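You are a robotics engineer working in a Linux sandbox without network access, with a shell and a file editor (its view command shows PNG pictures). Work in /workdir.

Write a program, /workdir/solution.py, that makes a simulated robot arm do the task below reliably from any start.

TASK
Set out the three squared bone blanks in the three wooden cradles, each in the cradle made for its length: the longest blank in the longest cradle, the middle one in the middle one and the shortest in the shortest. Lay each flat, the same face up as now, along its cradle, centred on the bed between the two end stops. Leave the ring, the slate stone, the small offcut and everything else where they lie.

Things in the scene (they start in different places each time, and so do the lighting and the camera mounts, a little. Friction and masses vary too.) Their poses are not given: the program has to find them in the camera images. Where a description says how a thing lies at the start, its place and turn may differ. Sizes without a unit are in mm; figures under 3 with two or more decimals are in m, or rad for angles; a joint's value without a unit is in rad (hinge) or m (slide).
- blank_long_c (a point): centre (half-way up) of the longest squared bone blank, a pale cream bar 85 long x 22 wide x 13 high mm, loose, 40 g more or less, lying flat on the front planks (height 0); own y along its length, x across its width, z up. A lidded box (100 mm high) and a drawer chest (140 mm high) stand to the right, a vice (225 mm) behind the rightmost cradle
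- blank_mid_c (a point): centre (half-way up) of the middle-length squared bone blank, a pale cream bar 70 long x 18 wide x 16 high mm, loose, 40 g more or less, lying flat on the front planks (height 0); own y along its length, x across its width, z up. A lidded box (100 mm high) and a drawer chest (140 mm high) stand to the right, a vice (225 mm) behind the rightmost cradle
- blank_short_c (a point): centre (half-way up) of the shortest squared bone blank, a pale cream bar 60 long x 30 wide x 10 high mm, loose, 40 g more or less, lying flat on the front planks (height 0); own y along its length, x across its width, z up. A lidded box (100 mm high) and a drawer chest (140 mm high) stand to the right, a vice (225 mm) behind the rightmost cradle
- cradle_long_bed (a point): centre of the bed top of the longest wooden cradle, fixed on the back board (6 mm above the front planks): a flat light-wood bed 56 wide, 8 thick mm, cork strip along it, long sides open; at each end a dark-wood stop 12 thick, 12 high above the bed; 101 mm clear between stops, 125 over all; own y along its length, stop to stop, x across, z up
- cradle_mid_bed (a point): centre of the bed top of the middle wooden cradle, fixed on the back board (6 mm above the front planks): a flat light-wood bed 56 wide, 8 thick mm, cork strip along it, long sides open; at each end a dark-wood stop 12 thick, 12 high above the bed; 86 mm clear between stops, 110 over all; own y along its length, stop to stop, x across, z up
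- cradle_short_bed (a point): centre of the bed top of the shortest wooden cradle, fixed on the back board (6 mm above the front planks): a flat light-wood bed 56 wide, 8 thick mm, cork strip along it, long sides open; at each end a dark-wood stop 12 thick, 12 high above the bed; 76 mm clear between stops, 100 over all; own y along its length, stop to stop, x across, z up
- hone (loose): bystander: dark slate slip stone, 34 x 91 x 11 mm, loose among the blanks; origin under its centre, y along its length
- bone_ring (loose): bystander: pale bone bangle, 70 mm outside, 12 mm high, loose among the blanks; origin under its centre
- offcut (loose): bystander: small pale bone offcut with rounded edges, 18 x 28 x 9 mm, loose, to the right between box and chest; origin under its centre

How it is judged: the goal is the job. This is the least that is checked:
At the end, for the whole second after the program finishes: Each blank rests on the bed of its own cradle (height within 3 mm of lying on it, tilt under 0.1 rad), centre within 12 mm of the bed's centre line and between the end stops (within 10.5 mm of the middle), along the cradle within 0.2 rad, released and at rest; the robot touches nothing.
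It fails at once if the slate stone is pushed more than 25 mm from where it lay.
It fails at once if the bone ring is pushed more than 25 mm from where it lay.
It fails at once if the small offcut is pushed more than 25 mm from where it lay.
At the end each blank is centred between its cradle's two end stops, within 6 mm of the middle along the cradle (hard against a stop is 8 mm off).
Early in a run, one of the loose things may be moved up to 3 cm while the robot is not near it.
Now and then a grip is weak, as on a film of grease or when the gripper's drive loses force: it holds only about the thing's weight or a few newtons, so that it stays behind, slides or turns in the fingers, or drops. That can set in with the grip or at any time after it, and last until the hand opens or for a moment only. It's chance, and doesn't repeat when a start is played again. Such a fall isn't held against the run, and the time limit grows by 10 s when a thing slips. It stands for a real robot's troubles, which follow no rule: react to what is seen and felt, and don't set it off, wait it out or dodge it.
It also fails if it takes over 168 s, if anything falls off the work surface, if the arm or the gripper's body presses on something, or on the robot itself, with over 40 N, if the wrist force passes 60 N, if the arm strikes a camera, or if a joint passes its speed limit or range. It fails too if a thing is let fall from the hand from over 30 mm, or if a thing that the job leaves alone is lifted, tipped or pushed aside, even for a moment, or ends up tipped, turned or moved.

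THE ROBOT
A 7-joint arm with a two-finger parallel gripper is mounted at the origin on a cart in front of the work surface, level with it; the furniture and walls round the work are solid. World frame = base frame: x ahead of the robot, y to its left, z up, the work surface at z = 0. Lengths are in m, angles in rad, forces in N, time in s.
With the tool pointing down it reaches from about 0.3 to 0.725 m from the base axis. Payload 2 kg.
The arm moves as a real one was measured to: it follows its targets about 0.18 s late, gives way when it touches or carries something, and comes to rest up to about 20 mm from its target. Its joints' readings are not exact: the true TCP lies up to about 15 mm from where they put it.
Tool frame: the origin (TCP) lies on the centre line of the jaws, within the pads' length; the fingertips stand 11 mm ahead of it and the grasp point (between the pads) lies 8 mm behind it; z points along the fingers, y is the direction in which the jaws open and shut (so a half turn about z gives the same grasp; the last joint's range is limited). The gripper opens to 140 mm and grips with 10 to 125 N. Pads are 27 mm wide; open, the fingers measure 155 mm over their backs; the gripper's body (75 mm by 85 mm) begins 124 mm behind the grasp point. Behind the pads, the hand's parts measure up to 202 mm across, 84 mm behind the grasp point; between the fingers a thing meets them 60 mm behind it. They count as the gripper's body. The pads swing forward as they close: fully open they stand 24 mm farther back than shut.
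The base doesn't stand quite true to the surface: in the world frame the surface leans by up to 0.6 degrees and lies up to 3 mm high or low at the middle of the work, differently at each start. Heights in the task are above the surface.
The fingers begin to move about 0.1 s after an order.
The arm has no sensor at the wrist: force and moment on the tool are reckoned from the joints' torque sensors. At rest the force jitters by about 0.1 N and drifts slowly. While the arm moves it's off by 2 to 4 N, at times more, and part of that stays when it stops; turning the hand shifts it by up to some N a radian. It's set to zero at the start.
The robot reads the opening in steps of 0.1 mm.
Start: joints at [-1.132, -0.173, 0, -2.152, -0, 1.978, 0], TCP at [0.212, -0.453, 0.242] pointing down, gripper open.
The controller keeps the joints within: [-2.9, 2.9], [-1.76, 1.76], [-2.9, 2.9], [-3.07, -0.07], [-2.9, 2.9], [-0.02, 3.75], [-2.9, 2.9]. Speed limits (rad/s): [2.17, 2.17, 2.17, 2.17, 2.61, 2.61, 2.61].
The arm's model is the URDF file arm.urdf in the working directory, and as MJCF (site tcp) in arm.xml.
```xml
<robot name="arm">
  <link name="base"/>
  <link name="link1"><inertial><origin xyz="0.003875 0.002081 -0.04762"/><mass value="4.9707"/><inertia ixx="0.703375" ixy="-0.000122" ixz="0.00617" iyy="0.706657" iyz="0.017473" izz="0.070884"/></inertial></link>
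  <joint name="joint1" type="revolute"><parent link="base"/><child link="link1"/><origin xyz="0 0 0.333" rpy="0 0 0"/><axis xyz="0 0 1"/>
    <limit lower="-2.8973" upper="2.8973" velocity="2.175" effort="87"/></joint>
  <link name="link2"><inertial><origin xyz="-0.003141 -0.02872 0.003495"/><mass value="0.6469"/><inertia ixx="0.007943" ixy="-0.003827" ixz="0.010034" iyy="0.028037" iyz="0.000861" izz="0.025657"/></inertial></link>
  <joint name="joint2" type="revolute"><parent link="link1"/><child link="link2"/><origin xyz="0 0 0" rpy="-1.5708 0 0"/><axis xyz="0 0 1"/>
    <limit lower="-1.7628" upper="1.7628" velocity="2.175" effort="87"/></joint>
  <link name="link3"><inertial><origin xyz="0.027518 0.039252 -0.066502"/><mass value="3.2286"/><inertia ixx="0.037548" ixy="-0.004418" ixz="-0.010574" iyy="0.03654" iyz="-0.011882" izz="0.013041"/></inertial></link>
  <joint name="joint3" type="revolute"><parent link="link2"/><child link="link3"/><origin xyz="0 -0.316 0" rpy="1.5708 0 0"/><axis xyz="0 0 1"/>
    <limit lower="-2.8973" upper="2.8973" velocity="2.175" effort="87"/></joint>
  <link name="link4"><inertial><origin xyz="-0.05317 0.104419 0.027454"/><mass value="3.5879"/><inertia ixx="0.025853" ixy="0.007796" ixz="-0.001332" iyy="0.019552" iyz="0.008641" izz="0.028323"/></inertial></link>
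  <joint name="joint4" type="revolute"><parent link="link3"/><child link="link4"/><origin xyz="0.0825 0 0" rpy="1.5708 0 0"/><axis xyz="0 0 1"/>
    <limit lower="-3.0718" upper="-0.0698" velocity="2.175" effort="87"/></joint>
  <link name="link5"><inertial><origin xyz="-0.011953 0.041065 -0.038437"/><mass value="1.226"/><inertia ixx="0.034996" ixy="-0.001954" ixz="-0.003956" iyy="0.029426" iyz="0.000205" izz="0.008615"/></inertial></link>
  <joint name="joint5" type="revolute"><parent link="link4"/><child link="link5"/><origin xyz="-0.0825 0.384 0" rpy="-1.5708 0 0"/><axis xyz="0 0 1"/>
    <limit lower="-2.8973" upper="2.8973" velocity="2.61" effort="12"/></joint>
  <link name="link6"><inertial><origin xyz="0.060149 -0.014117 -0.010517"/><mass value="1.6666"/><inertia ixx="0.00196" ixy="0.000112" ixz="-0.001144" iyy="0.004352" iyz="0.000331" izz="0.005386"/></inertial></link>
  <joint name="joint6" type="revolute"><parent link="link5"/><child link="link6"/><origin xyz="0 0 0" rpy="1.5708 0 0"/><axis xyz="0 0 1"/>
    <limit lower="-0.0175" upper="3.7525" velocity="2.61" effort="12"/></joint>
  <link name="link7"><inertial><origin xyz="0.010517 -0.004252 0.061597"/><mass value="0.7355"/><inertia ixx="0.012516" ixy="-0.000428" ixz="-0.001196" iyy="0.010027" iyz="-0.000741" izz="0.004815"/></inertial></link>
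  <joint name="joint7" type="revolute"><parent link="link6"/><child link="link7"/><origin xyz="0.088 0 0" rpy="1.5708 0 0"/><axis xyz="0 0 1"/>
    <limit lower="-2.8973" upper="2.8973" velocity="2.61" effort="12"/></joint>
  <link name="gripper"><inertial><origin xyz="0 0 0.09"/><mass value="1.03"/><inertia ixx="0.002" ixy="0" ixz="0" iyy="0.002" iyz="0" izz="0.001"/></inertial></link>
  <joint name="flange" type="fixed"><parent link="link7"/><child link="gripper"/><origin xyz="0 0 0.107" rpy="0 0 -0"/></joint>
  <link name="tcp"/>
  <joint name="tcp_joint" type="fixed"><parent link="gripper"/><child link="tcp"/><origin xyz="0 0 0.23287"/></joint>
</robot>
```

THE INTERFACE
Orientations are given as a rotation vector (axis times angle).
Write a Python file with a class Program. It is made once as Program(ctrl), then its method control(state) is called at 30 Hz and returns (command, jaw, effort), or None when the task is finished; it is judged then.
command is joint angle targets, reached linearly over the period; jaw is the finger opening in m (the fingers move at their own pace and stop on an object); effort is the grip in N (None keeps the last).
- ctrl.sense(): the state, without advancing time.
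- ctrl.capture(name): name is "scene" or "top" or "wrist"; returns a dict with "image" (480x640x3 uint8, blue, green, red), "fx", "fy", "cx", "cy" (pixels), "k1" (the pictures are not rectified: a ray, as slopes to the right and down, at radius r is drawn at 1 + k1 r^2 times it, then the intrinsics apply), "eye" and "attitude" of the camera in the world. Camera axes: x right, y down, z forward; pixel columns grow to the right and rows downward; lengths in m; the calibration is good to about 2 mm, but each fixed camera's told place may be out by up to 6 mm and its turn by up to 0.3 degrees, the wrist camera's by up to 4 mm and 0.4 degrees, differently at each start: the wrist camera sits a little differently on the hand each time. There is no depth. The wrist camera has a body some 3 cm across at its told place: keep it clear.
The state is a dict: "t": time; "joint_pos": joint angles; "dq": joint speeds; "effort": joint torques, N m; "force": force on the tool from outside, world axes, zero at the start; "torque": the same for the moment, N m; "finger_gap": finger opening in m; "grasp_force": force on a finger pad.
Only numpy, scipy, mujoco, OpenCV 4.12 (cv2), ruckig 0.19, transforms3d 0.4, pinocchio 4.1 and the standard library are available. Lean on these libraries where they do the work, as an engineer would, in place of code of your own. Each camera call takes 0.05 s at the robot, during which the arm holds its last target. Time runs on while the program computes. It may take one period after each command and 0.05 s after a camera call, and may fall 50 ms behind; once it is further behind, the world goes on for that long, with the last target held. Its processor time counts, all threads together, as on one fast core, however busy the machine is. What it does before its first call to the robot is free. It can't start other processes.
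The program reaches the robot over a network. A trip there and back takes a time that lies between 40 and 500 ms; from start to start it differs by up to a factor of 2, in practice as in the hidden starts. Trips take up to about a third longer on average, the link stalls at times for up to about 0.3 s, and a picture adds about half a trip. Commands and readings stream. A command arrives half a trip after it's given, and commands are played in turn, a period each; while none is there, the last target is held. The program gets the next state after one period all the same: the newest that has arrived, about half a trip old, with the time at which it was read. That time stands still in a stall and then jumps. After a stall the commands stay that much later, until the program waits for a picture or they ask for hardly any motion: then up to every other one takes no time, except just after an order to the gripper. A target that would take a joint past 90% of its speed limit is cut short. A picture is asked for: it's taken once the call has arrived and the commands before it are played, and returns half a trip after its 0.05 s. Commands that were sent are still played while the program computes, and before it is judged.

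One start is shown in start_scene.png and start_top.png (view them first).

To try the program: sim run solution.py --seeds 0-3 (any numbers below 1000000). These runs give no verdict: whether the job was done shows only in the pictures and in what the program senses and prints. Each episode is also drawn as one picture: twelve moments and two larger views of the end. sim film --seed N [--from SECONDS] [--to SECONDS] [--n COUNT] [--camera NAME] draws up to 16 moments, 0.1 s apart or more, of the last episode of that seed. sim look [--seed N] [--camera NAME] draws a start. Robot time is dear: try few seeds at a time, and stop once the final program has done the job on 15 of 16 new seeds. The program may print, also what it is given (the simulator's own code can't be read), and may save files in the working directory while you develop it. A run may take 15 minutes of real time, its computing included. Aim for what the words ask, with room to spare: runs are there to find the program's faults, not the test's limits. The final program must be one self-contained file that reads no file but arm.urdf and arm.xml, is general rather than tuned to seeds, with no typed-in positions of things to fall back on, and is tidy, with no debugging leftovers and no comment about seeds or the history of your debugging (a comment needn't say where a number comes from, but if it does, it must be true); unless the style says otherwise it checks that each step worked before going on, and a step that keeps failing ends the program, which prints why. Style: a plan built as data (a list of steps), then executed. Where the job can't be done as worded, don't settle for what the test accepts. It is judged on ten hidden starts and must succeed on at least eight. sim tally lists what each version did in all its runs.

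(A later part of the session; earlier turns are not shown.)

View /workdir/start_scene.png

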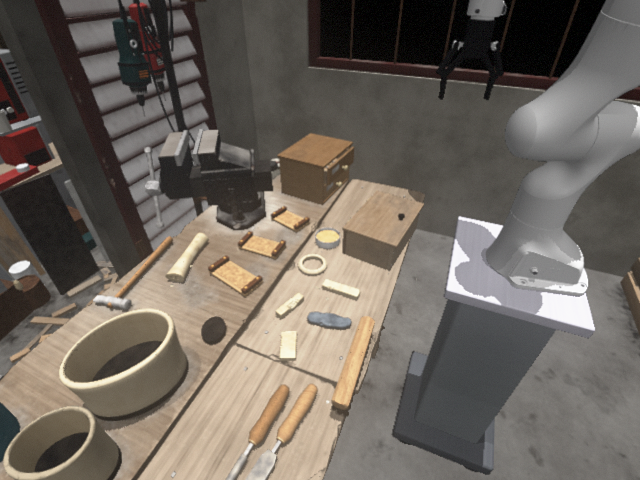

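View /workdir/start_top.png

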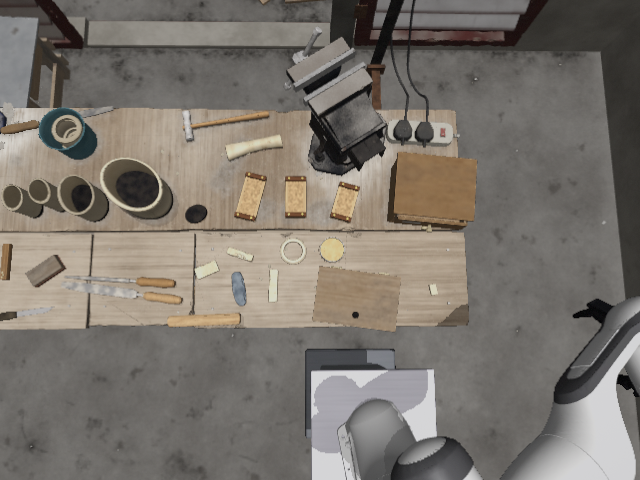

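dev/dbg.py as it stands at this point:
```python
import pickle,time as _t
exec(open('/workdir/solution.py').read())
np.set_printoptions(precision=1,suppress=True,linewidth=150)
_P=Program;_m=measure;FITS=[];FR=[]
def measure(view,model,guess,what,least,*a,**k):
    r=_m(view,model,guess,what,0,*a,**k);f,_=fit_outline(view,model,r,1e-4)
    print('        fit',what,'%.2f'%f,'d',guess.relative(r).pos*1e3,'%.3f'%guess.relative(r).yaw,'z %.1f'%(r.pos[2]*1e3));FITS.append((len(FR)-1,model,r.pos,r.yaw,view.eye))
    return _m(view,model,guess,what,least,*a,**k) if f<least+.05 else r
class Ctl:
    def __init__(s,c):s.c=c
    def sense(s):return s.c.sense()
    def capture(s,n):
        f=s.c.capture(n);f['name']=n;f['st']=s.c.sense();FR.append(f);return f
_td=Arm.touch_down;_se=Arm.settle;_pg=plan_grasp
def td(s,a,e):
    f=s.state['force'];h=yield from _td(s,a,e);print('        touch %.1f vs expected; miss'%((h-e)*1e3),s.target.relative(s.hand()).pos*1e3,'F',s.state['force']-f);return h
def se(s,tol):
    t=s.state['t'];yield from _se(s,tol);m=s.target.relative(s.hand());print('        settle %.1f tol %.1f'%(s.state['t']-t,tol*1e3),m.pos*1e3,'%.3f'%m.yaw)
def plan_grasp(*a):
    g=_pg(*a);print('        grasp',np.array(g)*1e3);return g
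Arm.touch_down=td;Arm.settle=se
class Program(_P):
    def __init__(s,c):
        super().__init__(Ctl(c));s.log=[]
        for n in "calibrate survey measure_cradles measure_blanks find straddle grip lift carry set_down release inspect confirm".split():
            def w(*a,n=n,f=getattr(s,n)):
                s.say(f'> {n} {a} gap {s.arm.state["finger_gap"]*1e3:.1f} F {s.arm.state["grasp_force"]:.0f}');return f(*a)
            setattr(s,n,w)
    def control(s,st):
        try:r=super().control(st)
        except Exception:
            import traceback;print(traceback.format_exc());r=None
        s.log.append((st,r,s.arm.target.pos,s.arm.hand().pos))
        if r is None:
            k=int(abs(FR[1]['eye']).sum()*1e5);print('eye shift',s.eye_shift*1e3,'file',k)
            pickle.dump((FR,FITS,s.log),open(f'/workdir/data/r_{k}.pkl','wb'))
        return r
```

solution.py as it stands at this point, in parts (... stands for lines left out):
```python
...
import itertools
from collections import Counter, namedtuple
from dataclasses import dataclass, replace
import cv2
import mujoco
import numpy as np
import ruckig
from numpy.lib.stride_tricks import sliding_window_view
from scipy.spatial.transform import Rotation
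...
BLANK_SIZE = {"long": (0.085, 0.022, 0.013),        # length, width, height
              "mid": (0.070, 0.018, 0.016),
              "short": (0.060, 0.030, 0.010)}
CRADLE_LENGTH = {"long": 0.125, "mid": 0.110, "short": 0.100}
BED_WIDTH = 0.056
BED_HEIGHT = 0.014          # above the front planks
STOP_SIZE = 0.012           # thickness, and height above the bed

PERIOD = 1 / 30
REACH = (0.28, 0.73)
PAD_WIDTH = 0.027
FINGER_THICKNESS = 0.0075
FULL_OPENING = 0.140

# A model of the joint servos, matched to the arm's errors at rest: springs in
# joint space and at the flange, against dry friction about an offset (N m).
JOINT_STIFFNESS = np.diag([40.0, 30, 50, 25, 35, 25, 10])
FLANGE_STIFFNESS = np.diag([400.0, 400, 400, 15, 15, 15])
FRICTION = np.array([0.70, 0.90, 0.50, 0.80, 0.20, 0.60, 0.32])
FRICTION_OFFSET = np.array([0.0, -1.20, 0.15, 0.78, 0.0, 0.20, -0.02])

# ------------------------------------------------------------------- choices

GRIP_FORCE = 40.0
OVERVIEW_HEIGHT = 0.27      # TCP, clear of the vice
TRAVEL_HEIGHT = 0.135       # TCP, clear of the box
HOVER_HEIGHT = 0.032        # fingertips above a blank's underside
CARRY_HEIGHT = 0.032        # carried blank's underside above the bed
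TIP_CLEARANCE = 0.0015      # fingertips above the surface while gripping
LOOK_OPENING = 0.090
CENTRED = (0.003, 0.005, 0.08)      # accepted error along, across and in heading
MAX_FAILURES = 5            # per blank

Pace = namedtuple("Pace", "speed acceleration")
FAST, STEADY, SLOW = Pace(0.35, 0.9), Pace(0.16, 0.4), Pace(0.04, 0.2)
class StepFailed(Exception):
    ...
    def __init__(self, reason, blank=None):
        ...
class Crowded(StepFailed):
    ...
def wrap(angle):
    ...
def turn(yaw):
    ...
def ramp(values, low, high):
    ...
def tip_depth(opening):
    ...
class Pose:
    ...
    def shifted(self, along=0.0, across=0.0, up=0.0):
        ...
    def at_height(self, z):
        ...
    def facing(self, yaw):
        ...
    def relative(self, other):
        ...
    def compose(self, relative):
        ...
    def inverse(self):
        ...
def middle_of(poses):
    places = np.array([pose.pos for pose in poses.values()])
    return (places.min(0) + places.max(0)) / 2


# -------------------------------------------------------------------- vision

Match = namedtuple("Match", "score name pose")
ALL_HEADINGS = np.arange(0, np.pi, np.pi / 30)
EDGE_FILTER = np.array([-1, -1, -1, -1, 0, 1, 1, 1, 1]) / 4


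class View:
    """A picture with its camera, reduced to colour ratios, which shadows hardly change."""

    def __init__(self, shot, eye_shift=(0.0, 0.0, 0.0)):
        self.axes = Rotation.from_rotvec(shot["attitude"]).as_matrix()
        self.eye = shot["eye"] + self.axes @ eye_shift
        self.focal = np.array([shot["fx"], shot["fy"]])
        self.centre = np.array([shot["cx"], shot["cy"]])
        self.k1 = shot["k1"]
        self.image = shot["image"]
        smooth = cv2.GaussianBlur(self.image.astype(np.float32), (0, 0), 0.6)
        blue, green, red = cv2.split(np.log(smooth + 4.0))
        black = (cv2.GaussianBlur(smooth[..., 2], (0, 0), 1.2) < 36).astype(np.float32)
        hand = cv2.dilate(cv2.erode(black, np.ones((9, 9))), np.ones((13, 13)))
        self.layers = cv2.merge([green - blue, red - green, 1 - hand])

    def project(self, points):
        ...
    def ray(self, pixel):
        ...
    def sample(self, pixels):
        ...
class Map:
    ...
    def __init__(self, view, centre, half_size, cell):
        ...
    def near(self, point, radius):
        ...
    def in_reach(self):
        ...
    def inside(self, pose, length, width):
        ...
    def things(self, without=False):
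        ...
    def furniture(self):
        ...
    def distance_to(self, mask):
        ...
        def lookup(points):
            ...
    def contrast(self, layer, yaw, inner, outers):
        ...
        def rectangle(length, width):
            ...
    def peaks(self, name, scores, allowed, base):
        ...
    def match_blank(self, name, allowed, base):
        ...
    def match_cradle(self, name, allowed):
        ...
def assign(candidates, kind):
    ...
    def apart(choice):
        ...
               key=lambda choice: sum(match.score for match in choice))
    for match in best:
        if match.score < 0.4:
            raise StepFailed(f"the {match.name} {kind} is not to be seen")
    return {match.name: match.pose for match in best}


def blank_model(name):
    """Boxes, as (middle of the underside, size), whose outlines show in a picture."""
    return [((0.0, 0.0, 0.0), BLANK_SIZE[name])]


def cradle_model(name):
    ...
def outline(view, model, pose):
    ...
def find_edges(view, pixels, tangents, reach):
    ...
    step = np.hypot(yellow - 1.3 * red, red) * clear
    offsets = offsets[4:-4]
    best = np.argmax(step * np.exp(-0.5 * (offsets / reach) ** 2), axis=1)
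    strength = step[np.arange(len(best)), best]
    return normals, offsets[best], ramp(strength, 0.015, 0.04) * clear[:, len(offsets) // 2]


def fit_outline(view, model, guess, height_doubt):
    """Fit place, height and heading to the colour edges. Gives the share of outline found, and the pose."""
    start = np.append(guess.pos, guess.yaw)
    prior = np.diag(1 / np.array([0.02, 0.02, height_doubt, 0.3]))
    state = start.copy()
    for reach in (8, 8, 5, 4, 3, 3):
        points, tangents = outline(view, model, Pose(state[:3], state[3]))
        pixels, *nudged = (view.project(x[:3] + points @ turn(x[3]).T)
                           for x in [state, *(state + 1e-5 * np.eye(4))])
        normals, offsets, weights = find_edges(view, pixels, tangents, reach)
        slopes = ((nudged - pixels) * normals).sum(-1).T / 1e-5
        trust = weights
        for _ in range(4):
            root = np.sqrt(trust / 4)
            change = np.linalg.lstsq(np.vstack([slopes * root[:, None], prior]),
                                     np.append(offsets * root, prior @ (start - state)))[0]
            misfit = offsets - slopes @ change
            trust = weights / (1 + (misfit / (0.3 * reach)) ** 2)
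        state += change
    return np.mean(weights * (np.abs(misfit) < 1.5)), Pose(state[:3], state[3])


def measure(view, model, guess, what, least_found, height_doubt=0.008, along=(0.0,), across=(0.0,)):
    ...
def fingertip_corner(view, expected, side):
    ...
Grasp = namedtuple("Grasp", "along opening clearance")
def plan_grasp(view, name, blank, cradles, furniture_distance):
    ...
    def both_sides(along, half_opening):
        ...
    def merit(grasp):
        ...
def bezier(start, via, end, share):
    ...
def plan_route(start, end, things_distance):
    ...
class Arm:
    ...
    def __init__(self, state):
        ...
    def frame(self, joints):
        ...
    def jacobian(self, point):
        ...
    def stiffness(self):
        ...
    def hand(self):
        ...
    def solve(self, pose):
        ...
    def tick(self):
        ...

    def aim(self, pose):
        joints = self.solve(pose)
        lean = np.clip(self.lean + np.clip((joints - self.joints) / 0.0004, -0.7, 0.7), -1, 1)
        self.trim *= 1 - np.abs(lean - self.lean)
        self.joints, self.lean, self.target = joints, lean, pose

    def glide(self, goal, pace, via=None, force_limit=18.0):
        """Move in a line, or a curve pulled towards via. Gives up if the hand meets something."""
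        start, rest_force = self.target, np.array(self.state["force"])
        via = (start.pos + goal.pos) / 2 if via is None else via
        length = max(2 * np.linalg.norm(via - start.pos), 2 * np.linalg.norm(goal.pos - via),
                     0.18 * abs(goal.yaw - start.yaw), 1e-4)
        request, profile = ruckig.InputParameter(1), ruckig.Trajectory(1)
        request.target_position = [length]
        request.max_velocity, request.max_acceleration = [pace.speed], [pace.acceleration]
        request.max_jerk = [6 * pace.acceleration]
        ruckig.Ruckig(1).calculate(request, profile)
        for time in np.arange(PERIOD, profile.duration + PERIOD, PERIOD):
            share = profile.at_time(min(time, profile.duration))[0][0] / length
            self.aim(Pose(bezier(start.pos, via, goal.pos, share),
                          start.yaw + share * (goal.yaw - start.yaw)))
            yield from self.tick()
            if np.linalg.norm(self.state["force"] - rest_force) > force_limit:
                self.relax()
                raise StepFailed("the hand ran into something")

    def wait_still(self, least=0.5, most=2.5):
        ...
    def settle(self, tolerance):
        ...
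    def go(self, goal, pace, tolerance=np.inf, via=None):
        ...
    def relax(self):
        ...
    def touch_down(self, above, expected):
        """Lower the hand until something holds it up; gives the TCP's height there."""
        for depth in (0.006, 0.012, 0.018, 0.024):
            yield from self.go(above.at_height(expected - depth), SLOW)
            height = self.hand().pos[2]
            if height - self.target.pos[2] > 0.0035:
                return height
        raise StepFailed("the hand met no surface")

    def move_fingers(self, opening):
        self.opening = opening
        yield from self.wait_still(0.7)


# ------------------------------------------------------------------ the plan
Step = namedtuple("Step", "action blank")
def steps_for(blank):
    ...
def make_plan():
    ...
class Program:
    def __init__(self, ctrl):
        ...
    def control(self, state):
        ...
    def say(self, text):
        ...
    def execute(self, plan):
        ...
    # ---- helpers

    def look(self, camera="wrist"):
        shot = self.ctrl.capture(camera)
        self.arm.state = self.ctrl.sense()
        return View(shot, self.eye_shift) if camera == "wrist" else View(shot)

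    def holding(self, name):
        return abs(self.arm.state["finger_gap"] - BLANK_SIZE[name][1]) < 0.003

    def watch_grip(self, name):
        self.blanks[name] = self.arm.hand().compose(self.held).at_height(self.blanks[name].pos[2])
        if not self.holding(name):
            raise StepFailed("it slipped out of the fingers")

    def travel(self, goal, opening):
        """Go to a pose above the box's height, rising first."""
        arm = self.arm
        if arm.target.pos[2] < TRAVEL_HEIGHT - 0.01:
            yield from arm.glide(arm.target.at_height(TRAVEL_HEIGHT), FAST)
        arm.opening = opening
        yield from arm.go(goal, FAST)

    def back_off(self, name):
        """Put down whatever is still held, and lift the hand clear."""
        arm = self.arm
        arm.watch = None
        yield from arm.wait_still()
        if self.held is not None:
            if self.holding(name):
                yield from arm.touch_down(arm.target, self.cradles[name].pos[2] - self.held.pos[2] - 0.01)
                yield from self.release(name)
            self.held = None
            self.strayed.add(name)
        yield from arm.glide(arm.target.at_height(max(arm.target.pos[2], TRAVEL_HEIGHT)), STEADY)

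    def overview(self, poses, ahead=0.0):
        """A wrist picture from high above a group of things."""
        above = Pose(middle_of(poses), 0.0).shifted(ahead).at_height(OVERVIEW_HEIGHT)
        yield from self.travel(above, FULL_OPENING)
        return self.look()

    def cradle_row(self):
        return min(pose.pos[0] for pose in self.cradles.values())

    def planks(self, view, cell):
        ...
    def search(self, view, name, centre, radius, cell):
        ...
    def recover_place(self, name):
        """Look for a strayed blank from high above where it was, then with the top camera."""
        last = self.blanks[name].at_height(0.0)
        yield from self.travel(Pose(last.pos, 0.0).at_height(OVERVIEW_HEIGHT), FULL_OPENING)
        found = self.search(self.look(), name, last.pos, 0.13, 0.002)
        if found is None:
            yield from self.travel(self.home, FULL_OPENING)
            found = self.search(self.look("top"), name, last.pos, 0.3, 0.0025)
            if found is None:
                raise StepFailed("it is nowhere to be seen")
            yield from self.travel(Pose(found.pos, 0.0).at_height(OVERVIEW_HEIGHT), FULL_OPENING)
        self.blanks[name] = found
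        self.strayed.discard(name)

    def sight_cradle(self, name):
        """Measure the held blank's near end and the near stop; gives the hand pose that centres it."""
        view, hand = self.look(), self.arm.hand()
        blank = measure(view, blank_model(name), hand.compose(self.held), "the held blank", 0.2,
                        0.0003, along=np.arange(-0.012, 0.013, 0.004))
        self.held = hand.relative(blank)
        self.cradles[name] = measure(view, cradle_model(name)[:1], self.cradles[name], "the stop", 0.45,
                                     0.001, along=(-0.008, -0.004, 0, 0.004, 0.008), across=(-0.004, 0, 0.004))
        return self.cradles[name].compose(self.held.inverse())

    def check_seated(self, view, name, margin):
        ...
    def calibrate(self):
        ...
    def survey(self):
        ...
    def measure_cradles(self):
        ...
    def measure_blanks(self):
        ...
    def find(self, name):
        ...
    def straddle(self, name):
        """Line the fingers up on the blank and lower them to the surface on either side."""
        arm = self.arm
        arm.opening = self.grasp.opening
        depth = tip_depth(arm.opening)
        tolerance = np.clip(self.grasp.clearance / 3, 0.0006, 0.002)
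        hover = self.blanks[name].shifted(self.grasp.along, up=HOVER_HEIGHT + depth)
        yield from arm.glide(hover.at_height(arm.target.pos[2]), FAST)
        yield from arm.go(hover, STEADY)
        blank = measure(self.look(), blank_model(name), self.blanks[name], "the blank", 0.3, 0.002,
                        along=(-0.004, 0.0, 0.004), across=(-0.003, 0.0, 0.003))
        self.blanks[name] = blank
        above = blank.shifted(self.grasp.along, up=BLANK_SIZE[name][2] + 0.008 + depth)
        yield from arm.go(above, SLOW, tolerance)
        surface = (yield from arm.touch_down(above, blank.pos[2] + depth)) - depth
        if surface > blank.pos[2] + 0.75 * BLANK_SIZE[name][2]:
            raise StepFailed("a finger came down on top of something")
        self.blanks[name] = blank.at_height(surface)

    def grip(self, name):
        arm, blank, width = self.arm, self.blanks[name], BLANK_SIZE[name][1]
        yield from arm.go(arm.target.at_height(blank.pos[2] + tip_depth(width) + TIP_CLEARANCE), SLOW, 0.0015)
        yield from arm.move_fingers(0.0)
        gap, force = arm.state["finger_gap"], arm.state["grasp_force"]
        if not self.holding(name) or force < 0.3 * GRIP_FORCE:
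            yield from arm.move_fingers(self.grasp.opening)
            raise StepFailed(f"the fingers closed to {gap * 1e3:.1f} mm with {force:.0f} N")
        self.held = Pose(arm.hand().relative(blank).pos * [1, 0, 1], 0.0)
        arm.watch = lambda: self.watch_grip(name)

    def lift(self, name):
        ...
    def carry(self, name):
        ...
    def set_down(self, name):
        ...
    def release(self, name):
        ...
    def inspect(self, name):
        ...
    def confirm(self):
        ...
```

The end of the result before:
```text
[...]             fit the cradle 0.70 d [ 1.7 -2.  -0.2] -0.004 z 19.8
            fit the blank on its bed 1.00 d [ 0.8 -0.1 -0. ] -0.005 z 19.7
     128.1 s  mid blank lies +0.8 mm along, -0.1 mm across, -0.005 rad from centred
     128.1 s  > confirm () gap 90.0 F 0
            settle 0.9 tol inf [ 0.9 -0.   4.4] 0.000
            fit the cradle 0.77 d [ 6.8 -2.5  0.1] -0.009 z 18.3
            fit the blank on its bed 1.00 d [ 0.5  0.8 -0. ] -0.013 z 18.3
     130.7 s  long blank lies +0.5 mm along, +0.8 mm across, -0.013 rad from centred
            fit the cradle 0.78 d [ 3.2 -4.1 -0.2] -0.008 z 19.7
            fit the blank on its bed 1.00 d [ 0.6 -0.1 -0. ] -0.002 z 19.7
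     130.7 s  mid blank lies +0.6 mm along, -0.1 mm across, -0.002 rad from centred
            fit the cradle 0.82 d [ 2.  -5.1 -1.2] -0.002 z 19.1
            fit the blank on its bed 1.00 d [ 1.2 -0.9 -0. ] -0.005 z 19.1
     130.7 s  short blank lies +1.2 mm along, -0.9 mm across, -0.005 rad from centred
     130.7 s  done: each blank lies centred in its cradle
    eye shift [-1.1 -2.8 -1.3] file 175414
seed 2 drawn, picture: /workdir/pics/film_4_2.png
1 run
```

```bash
cd /workdir; cat > dev/show.py <<'E'
import pickle,sys
exec(open('solution.py').read())
FR,FITS,log=pickle.load(open(f'data/r_{sys.argv[1]}.pkl','rb'))
idx=[int(a) for a in sys.argv[2:]]
if not idx: print([(i,f['name'],round(f['st']['t'],1)) for i,f in enumerate(FR)]);sys.exit()
ims=[]
for i in idx:
    v=View(FR[i]);im=FR[i]['image'].copy()
    y=v.layers[...,0];print(i,'median yellow',np.median(y[v.layers[...,2]>.5]))
    for k,model,pos,yaw,eye in FITS:
        if k==i:
            v.eye=eye;pts,_=outline(v,model,Pose(pos,yaw))
            for p in v.project(pos+pts@turn(yaw).T): cv2.circle(im,tuple(np.rint(p).astype(int)),0,(0,0,255),-1)
            if len(model)==1 and model[0][0][0]==0:
                L,W,H=model[0][1];P=Pose(pos,yaw)
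                for a,b in((-L/2+.005,0),(-L/2+.01,W/2+.004)):
                    u,w=np.clip(v.project(P.shifted(a,b,H if b==0 else 0).pos).astype(int),3,476+np.array([160,0]));print('   ',v.layers[w-2:w+3,u-2:u+3,:2].mean((0,1)))
    cv2.putText(im,'%d t=%.1f'%(i,FR[i]['st']['t']),(5,20),0,.6,(0,255,255),2);ims.append(im)
while len(ims)%3:ims.append(ims[0]*0)
cv2.imwrite('m.png',np.vstack([np.hstack(ims[i:i+3]) for i in range(0,len(ims),3)]))
E
python dev/show.py 175414; python dev/show.py 175414 2 3 5 6 7 11 13 14 22
```

View /workdir/m.png

View /workdir/pics/film_4_2.png

```text
[(0, 'wrist', 0.4), (1, 'top', 0.9), (2, 'wrist', 6.0), (3, 'wrist', 8.9), (4, 'wrist', 12.1), (5, 'wrist', 14.8), (6, 'wrist', 28.6), (7, 'wrist', 32.4), (8, 'wrist', 37.0), (9, 'wrist', 40.9), (10, 'wrist', 43.7), (11, 'wrist', 46.6), (12, 'wrist', 58.7), (13, 'wrist', 63.2), (14, 'wrist', 67.3), (15, 'wrist', 72.2), (16, 'wrist', 76.1), (17, 'wrist', 79.2), (18, 'wrist', 82.0), (19, 'wrist', 94.2), (20, 'wrist', 98.1), (21, 'wrist', 102.0), (22, 'wrist', 104.4), (23, 'wrist', 107.4), (24, 'wrist', 110.2), (25, 'wrist', 120.7), (26, 'wrist', 124.3), (27, 'wrist', 128.1), (28, 'wrist', 130.7)]
2 median yellow 0.142982
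3 median yellow 0.14350748
5 median yellow 0.13978434
    [0.18919797 0.03928928]
    [0.14259928 0.07351639]
6 median yellow 0.1513009
    [0.17122045 0.03670006]
    [0.3582502  0.24987172]
7 median yellow 0.15010166
    [0.18251216 0.03867859]
    [0.35798064 0.24506806]
11 median yellow 0.1386261
    [0.21789818 0.07278065]
    [0.13710041 0.06591549]
13 median yellow 0.1492858
    [0.3662673  0.15489858]
    [0.36700165 0.20108667]
14 median yellow 0.15066767
    [0.20292315 0.04473698]
    [0.3564903  0.24867152]
22 median yellow 0.1423428
    [0.19245388 0.05938385]
    [0.35901085 0.24645412]
    [0.32222313 0.21286345]
    [0.36413997 0.25003466]
```

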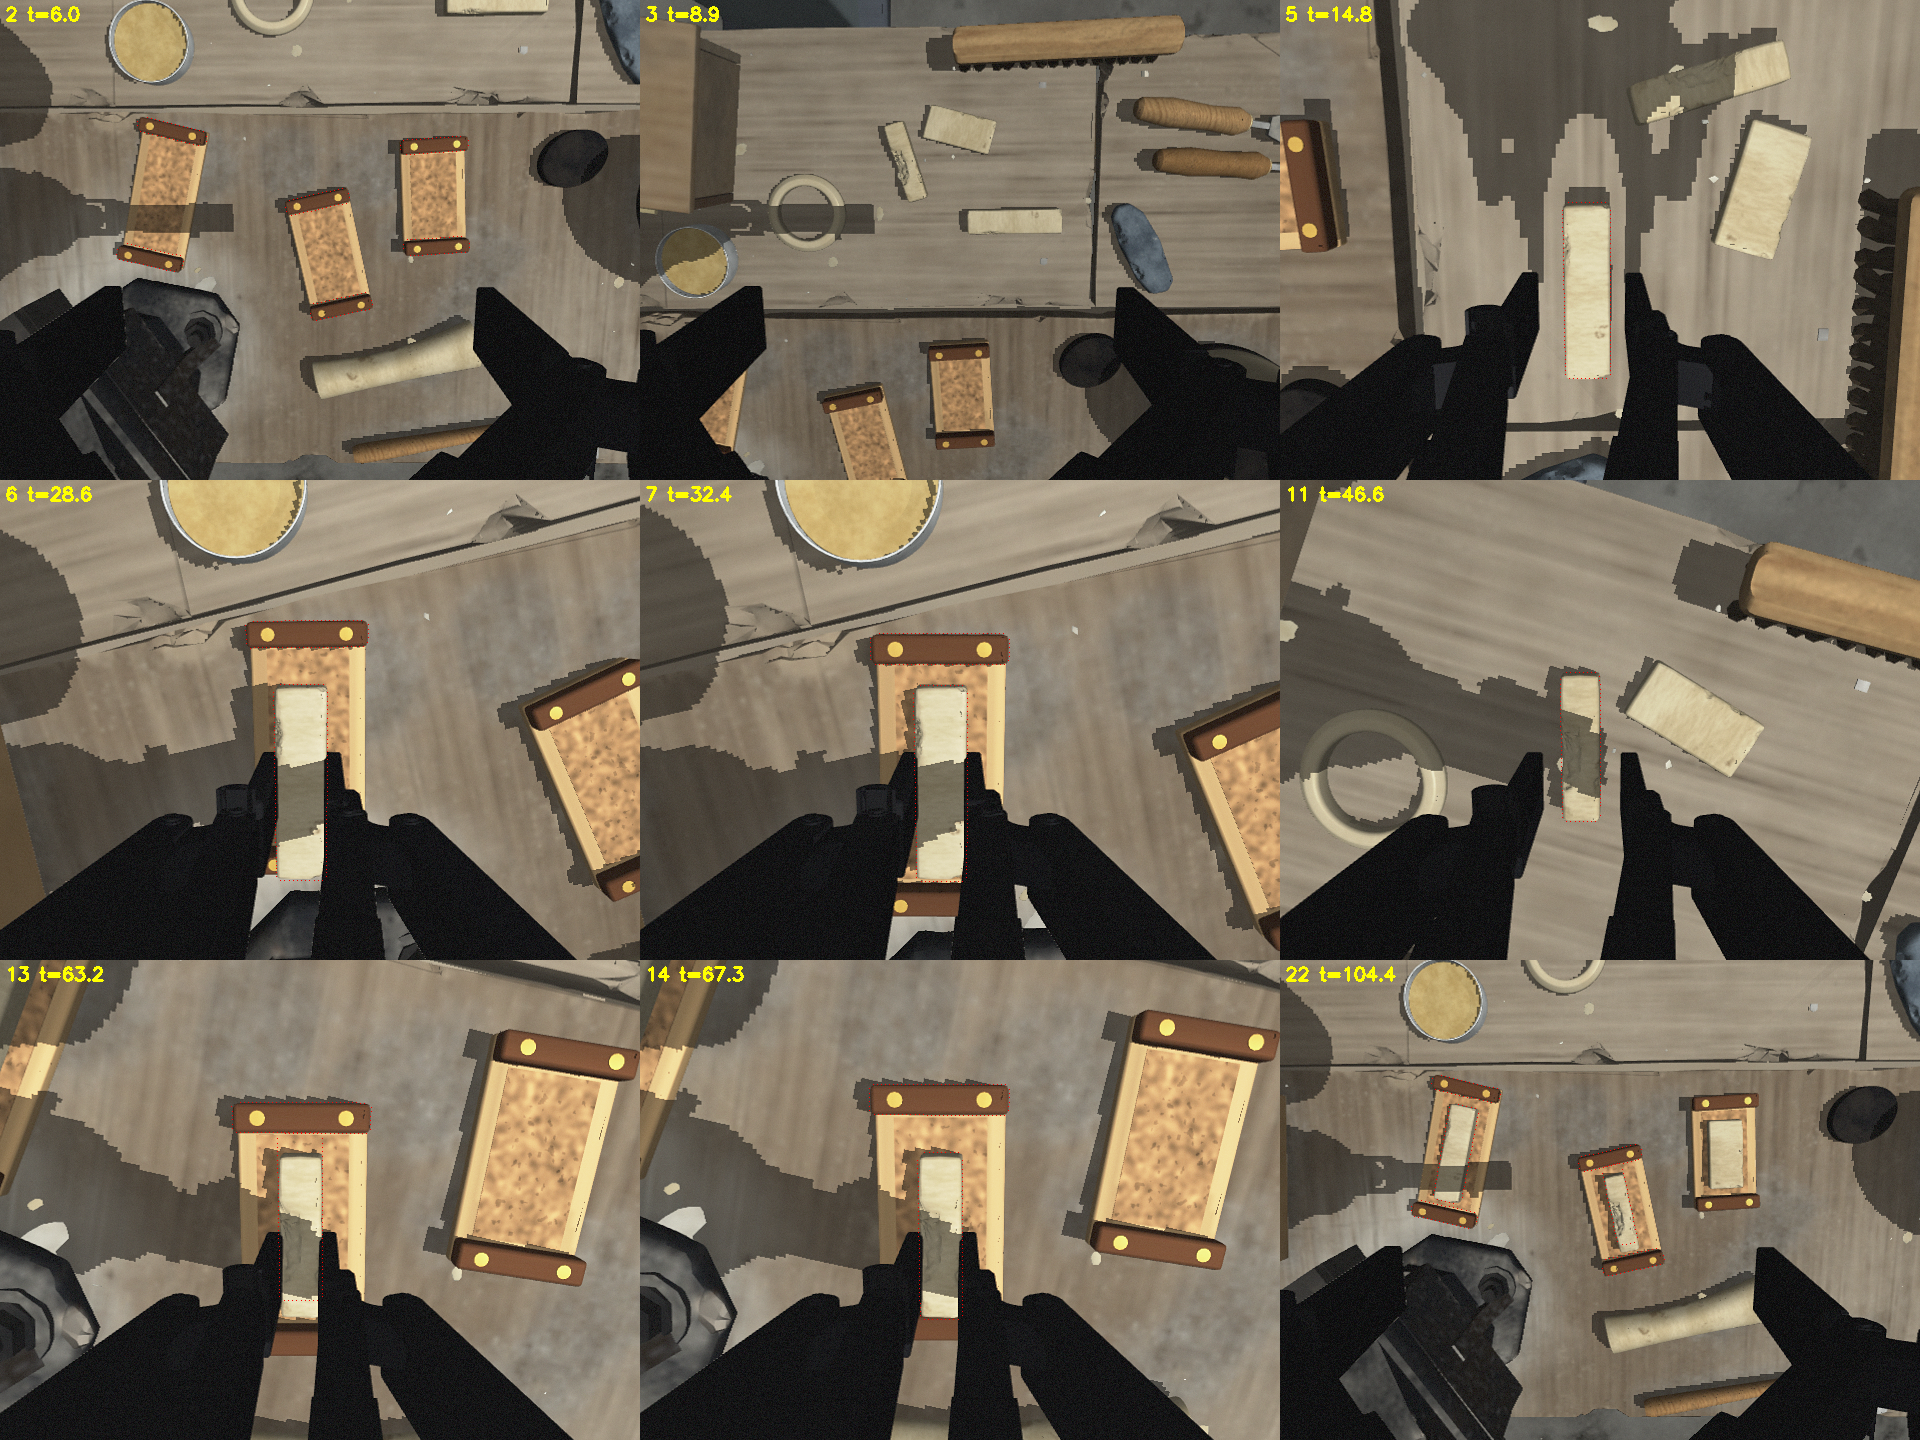

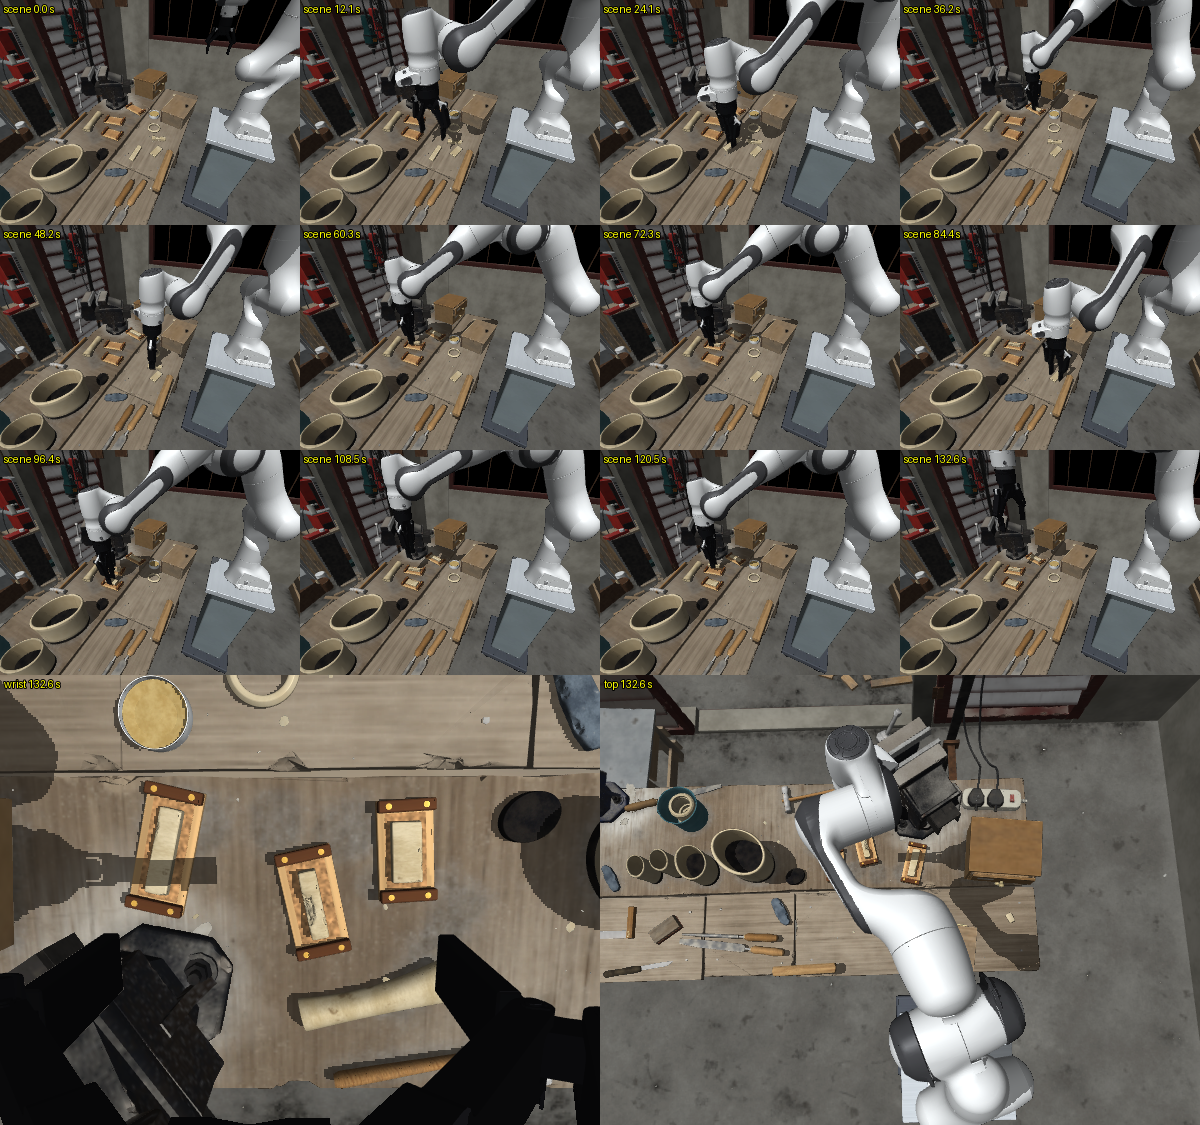

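```bash
cd /workdir; python - <<'E'
exec(open('dev/ed.py').read())
rep('''        self.layers = cv2.merge([green - blue, red - green, 1 - hand])
''','''        self.layers = cv2.merge([green - blue - np.median(green - blue), red - green, 1 - hand])
''')
rep('''green - blue - np.median(green - blue)''','''yellow - np.median(yellow[hand == 0])''')
rep('''        self.layers = cv2''','''        yellow = green - blue
        self.layers = cv2''')
between('def blank_model','def fit_outline','''def bone_edge(yellow_step, red_step, yellow_inside):
    """Any change of colour, so long as the inner side is not cork or cradle wood."""
    return np.hypot(yellow_step - 1.3 * red_step, red_step) * (1 - ramp(yellow_inside, 0.11, 0.15))


def stop_edge(yellow_step, red_step, yellow_inside):
    """The stops are redder than anything round them."""
    return red_step


def blank_model(name):
    return Model([((0.0, 0.0, 0.0), BLANK_SIZE[name])], bone_edge)


def cradle_model(name, ends=(-1, 1)):
    offset = (CRADLE_LENGTH[name] - STOP_SIZE) / 2
    return Model([((end * offset, 0.0, 0.0), (STOP_SIZE, BED_WIDTH, STOP_SIZE)) for end in ends], stop_edge)


def outline(view, model, pose):
    """Points on the model's silhouette, in its own frame, and their outward normals in the picture."""
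    points, normals = [], []
    for middle, size in model.boxes:
        corners = middle + np.array(list(itertools.product((-.5, .5), (-.5, .5), (0, 1)))) * size
        pixels = view.project(pose.pos + corners @ turn(pose.yaw).T)
        hull = cv2.convexHull(pixels.astype(np.float32), returnPoints=False).ravel()
        for a, b in zip(hull, np.roll(hull, -1)):
            span = np.linalg.norm(pixels[b] - pixels[a])
            shares = np.linspace(0, 1, int(span / 4) + 1)[1:-1, None]
            points.extend(corners[a] + shares * (corners[b] - corners[a]))
            normals.extend([(pixels[b] - pixels[a])[::-1] * [1, -1] / span] * len(shares))
    return np.array(points), np.array(normals)


def find_edges(view, model, pixels, normals, reach):
    """Offset (pixels) and weight of the best colour edge within reach of each outline point."""
    offsets = np.arange(-reach - 2, reach + 2.1, 0.5)
    grid = (pixels[:, None, None] + offsets[:, None, None] * normals[:, None, None]
            + np.arange(-2, 3)[:, None] * normals[:, None, None, ::-1] * [1, -1])
    layers = view.sample(grid.reshape(len(pixels), -1, 2))
    yellow, red, seen = (sliding_window_view(layer.reshape(grid.shape[:3]).mean(2), 9, axis=1)
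                         for layer in layers)
    clear = seen.min(2) > 0.99
    step = model.edge(yellow @ EDGE_FILTER, red @ EDGE_FILTER, yellow[..., 0]) * clear
    offsets = offsets[4:-4]
    best = np.argmax(step * np.exp(-0.5 * (offsets / reach) ** 2), axis=1)
    strength = step[np.arange(len(best)), best]
    return offsets[best], ramp(strength, 0.015, 0.04) * clear[:, len(offsets) // 2]


''')
rep("points, tangents = outline(view, model, Pose","points, normals = outline(view, model, Pose")
rep("normals, offsets, weights = find_edges(view, pixels, tangents, reach)","offsets, weights = find_edges(view, model, pixels, normals, reach)")
rep("np.array([-1, -1, -1, -1, 0, 1, 1, 1, 1]) / 4","np.array([1, 1, 1, 1, 0, -1, -1, -1, -1]) / 4      # inner side less outer side")
rep('''Match = namedtuple("Match", "score name pose")
''','''Match = namedtuple("Match", "score name pose")
Model = namedtuple("Model", "boxes edge")       # (middle of the underside, size) each; edge score
''')
rep("cradle_model(name)[:1]","cradle_model(name, [-1])")
# touch
between('    def glide(','        start, rest_force','''    def sweep(self, goal, pace, via, force_limit):
        """Aim along a line, or a curve pulled towards via. False if cut short by a force on the hand."""
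''')
rep('''                self.relax()
                raise StepFailed("the hand ran into something")
''','''                return False
        return True

    def glide(self, goal, pace, via=None):
        if not (yield from self.sweep(goal, pace, via, BUMP_FORCE)):
            self.relax()
            raise StepFailed("the hand ran into something")
''')
between('        for depth in (0.006','    def move_fingers','''        floor = expected - 0.006
        while floor > expected - 0.025:
            if (yield from self.sweep(above.at_height(floor), SLOW, None, TOUCH_FORCE)):
                floor -= 0.006
            yield from self.wait_still()
            height = self.hand().pos[2]
            if height - self.target.pos[2] > 0.004:
                return height
        raise StepFailed("the hand met no surface")

''')
rep("GRIP_FORCE = 40.0\n","GRIP_FORCE = 40.0\nTOUCH_FORCE = 8.0           # pauses a descent\nBUMP_FORCE = 18.0           # ends any other move\n")
rep("FULL_OPENING = 0.140\n","FULL_OPENING = 0.140\nFINGER_GIVE = 6e-5          # m per N: how much too narrow a gripped thing reads\n")
between('    def holding(','    def watch_grip','''    def gripped_width(self):
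        return self.arm.state["finger_gap"] + FINGER_GIVE * self.arm.state["grasp_force"]

    def holding(self, name):
        return abs(self.gripped_width() - BLANK_SIZE[name][1]) < 0.004

''')
between('    def back_off(','    def overview','''    def back_off(self, name):
        """Lift an empty hand clear. A blank still held is laid in its cradle as well as is known."""
        arm = self.arm
        arm.watch = None
        yield from arm.wait_still()
        if self.held is not None:
            if self.holding(name):
                goal = self.cradles[name].compose(self.held.inverse())
                yield from self.lift(name)
                yield from self.carry(name)
                yield from arm.touch_down(goal, goal.pos[2])
                yield from self.release(name)
                self.blanks[name] = self.cradles[name]
            self.held = None
            self.strayed.add(name)
        yield from arm.glide(arm.target.at_height(max(arm.target.pos[2], TRAVEL_HEIGHT)), STEADY)

''')
rep('''        gap, force = arm.state["finger_gap"], arm.state["grasp_force"]
        if not self.holding(name) or force < 0.3 * GRIP_FORCE:
''','''        gap, force = self.gripped_width(), arm.state["grasp_force"]
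        if abs(gap - width) > 0.0014 or force < 0.3 * GRIP_FORCE:
''')
rep('''        surface = (yield from arm.touch_down(above, blank.pos[2] + depth)) - depth
        if surface > blank.pos[2] + 0.75 * BLANK_SIZE[name][2]:
''','''        expected = blank.pos[2] + 0.003     # rounded edges make a blank look smaller, so lower
        surface = (yield from arm.touch_down(above, expected + depth)) - depth
        if surface > expected + 0.7 * BLANK_SIZE[name][2]:
''')
rep("BLANK_SIZE[name][2] + 0.008 + depth","BLANK_SIZE[name][2] + 0.011 + depth")
rep("last = self.blanks[name].at_height(0.0)","last = self.blanks[name].at_height(self.cradles[name].pos[2] - BED_HEIGHT)")
save()
E
sed -i 's/len(model)==1 and model\[0\]\[0\]\[0\]==0/0/' dev/show.py
sed -i 's/FITS.append((len(FR)-1,model,/FITS.append((len(FR)-1,(model.boxes,model.edge.__name__),/' dev/dbg.py
sed -i 's/outline(v,model,/outline(v,Model(model[0],None),/' dev/show.py
cat > dev/refit.py <<'E'
import pickle,sys
exec(open('solution.py').read())
np.set_printoptions(precision=1,suppress=True)
FR,FITS,log=pickle.load(open(f'data/r_{sys.argv[1]}.pkl','rb'))
for k,model,pos,yaw,eye in FITS:
    v=View(FR[k]);v.eye=eye;b=model[0] if isinstance(model,tuple) else model
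    m=Model(b,bone_edge if b[0][0][0]==0 else stop_edge);g=Pose(pos,yaw)
    r=[fit_outline(v,m,g.shifted(a),.001) for a in (-.012,-.008,-.004,0,.004,.008,.012)]
    f,p=max(r,key=lambda x:x[0]);o=[x[0] for x in r if abs(p.relative(x[1]).pos[0])>.002]
    print(k,m.edge.__name__,len(b),'%.2f'%f,'runner-up %.2f'%max(o+[0]),g.relative(p).pos*1e3)
E
python dev/refit.py 175414
```

```text
2 stop_edge 2 0.79 runner-up 0.27 [ 0.   0.4 -0.1]
2 stop_edge 2 0.80 runner-up 0.26 [-0.1  0.   0.1]
2 stop_edge 2 0.82 runner-up 0.23 [ 0.  -0.1 -0. ]
4 bone_edge 1 1.00 runner-up 0.82 [-0. -0.  0.]
5 bone_edge 1 0.99 runner-up 0.78 [-0.  0.  0.]
6 bone_edge 1 0.48 runner-up 0.26 [ 0.3 -0.1 -1.2]
6 stop_edge 1 1.00 runner-up 0.26 [ 0.  -0.  -0.5]
7 bone_edge 1 0.48 runner-up 0.39 [-0.2 -0.1 -1.1]
7 stop_edge 1 0.93 runner-up 0.26 [ 0.  -0.  -0.9]
8 bone_edge 1 0.48 runner-up 0.34 [-0.2 -0.1 -1.2]
8 stop_edge 1 0.91 runner-up 0.29 [ 0.   0.  -0.9]
9 stop_edge 2 0.80 runner-up 0.24 [-0.1 -0.  -0.2]
9 bone_edge 1 1.00 runner-up 0.84 [-0.1 -0.  -0.2]
10 bone_edge 1 0.97 runner-up 0.71 [-0.  0. -0.]
11 bone_edge 1 0.96 runner-up 0.72 [-0. -0. -0.]
12 bone_edge 1 0.53 runner-up 0.45 [ 0.1  0.  -0.9]
12 stop_edge 1 1.00 runner-up 0.34 [ 0.  -0.1 -0.5]
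13 bone_edge 1 0.46 runner-up 0.43 [ 8.7 -0.1 -0.9]
13 stop_edge 1 1.00 runner-up 0.31 [ 0.  -0.  -0.8]
14 bone_edge 1 0.53 runner-up 0.39 [ 0.1 -0.1 -0.9]
14 stop_edge 1 1.00 runner-up 0.38 [-0.  -0.  -0.9]
15 bone_edge 1 0.48 runner-up 0.39 [-0.6  0.  -0.9]
15 stop_edge 1 1.00 runner-up 0.30 [ 0.  -0.  -0.8]
16 stop_edge 2 0.79 runner-up 0.33 [-0.  -0.1 -0.1]
16 bone_edge 1 1.00 runner-up 0.00 [ 0.1  0.  -0.4]
17 bone_edge 1 1.00 runner-up 0.56 [-0.  0.  0.]
18 bone_edge 1 1.00 runner-up 0.69 [-0.   0.   0.2]
19 bone_edge 1 0.52 runner-up 0.27 [ 0.2 -0.  -0.9]
19 stop_edge 1 1.00 runner-up 0.44 [-0.   0.  -0.5]
20 bone_edge 1 0.51 runner-up 0.29 [ 0.3 -0.1 -1.2]
20 stop_edge 1 0.99 runner-up 0.30 [ 0.1 -0.1 -0.9]
21 stop_edge 2 0.72 runner-up 0.22 [-0.   0.1 -0.1]
21 bone_edge 1 1.00 runner-up 0.78 [ 0.   0.  -0.3]
22 stop_edge 2 0.79 runner-up 0.00 [-0.   0.6 -0.1]
22 bone_edge 1 1.00 runner-up 0.00 [-0.1 -0.  -0.2]
22 stop_edge 2 0.78 runner-up 0.00 [-0.2 -0.1 -0.1]
22 bone_edge 1 1.00 runner-up 0.73 [ 7.7  0.  -0.1]
23 bone_edge 1 0.89 runner-up 0.76 [-1.3  0.  -0.5]
24 bone_edge 1 0.88 runner-up 0.75 [-1.1 -0.  -1. ]
25 bone_edge 1 0.42 runner-up 0.27 [ 0.1 -0.1 -0.8]
25 stop_edge 1 1.00 runner-up 0.30 [-0.  -0.  -0.6]
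26 bone_edge 1 0.37 runner-up 0.32 [-0.2 -0.  -0.6]
26 stop_edge 1 0.99 runner-up 0.23 [ 0.1 -0.  -0.9]
27 stop_edge 2 0.79 runner-up 0.31 [-0.1  0.1 -0.1]
27 bone_edge 1 1.00 runner-up 0.67 [ 0.1 -0.  -0.3]
28 stop_edge 2 0.80 runner-up 0.00 [-0.   0.5 -0.1]
28 bone_edge 1 1.00 runner-up 0.74 [ 0.  -0.  -0.2]
28 stop_edge 2 0.80 runner-up 0.00 [-0.1  0.1  0. ]
28 bone_edge 1 1.00 runner-up 0.73 [ 0.   0.  -0.1]
28 stop_edge 2 0.83 runner-up 0.30 [ 0.  -0.2 -0. ]
28 bone_edge 1 1.00 runner-up 0.56 [-0.   0.  -0.2]
```

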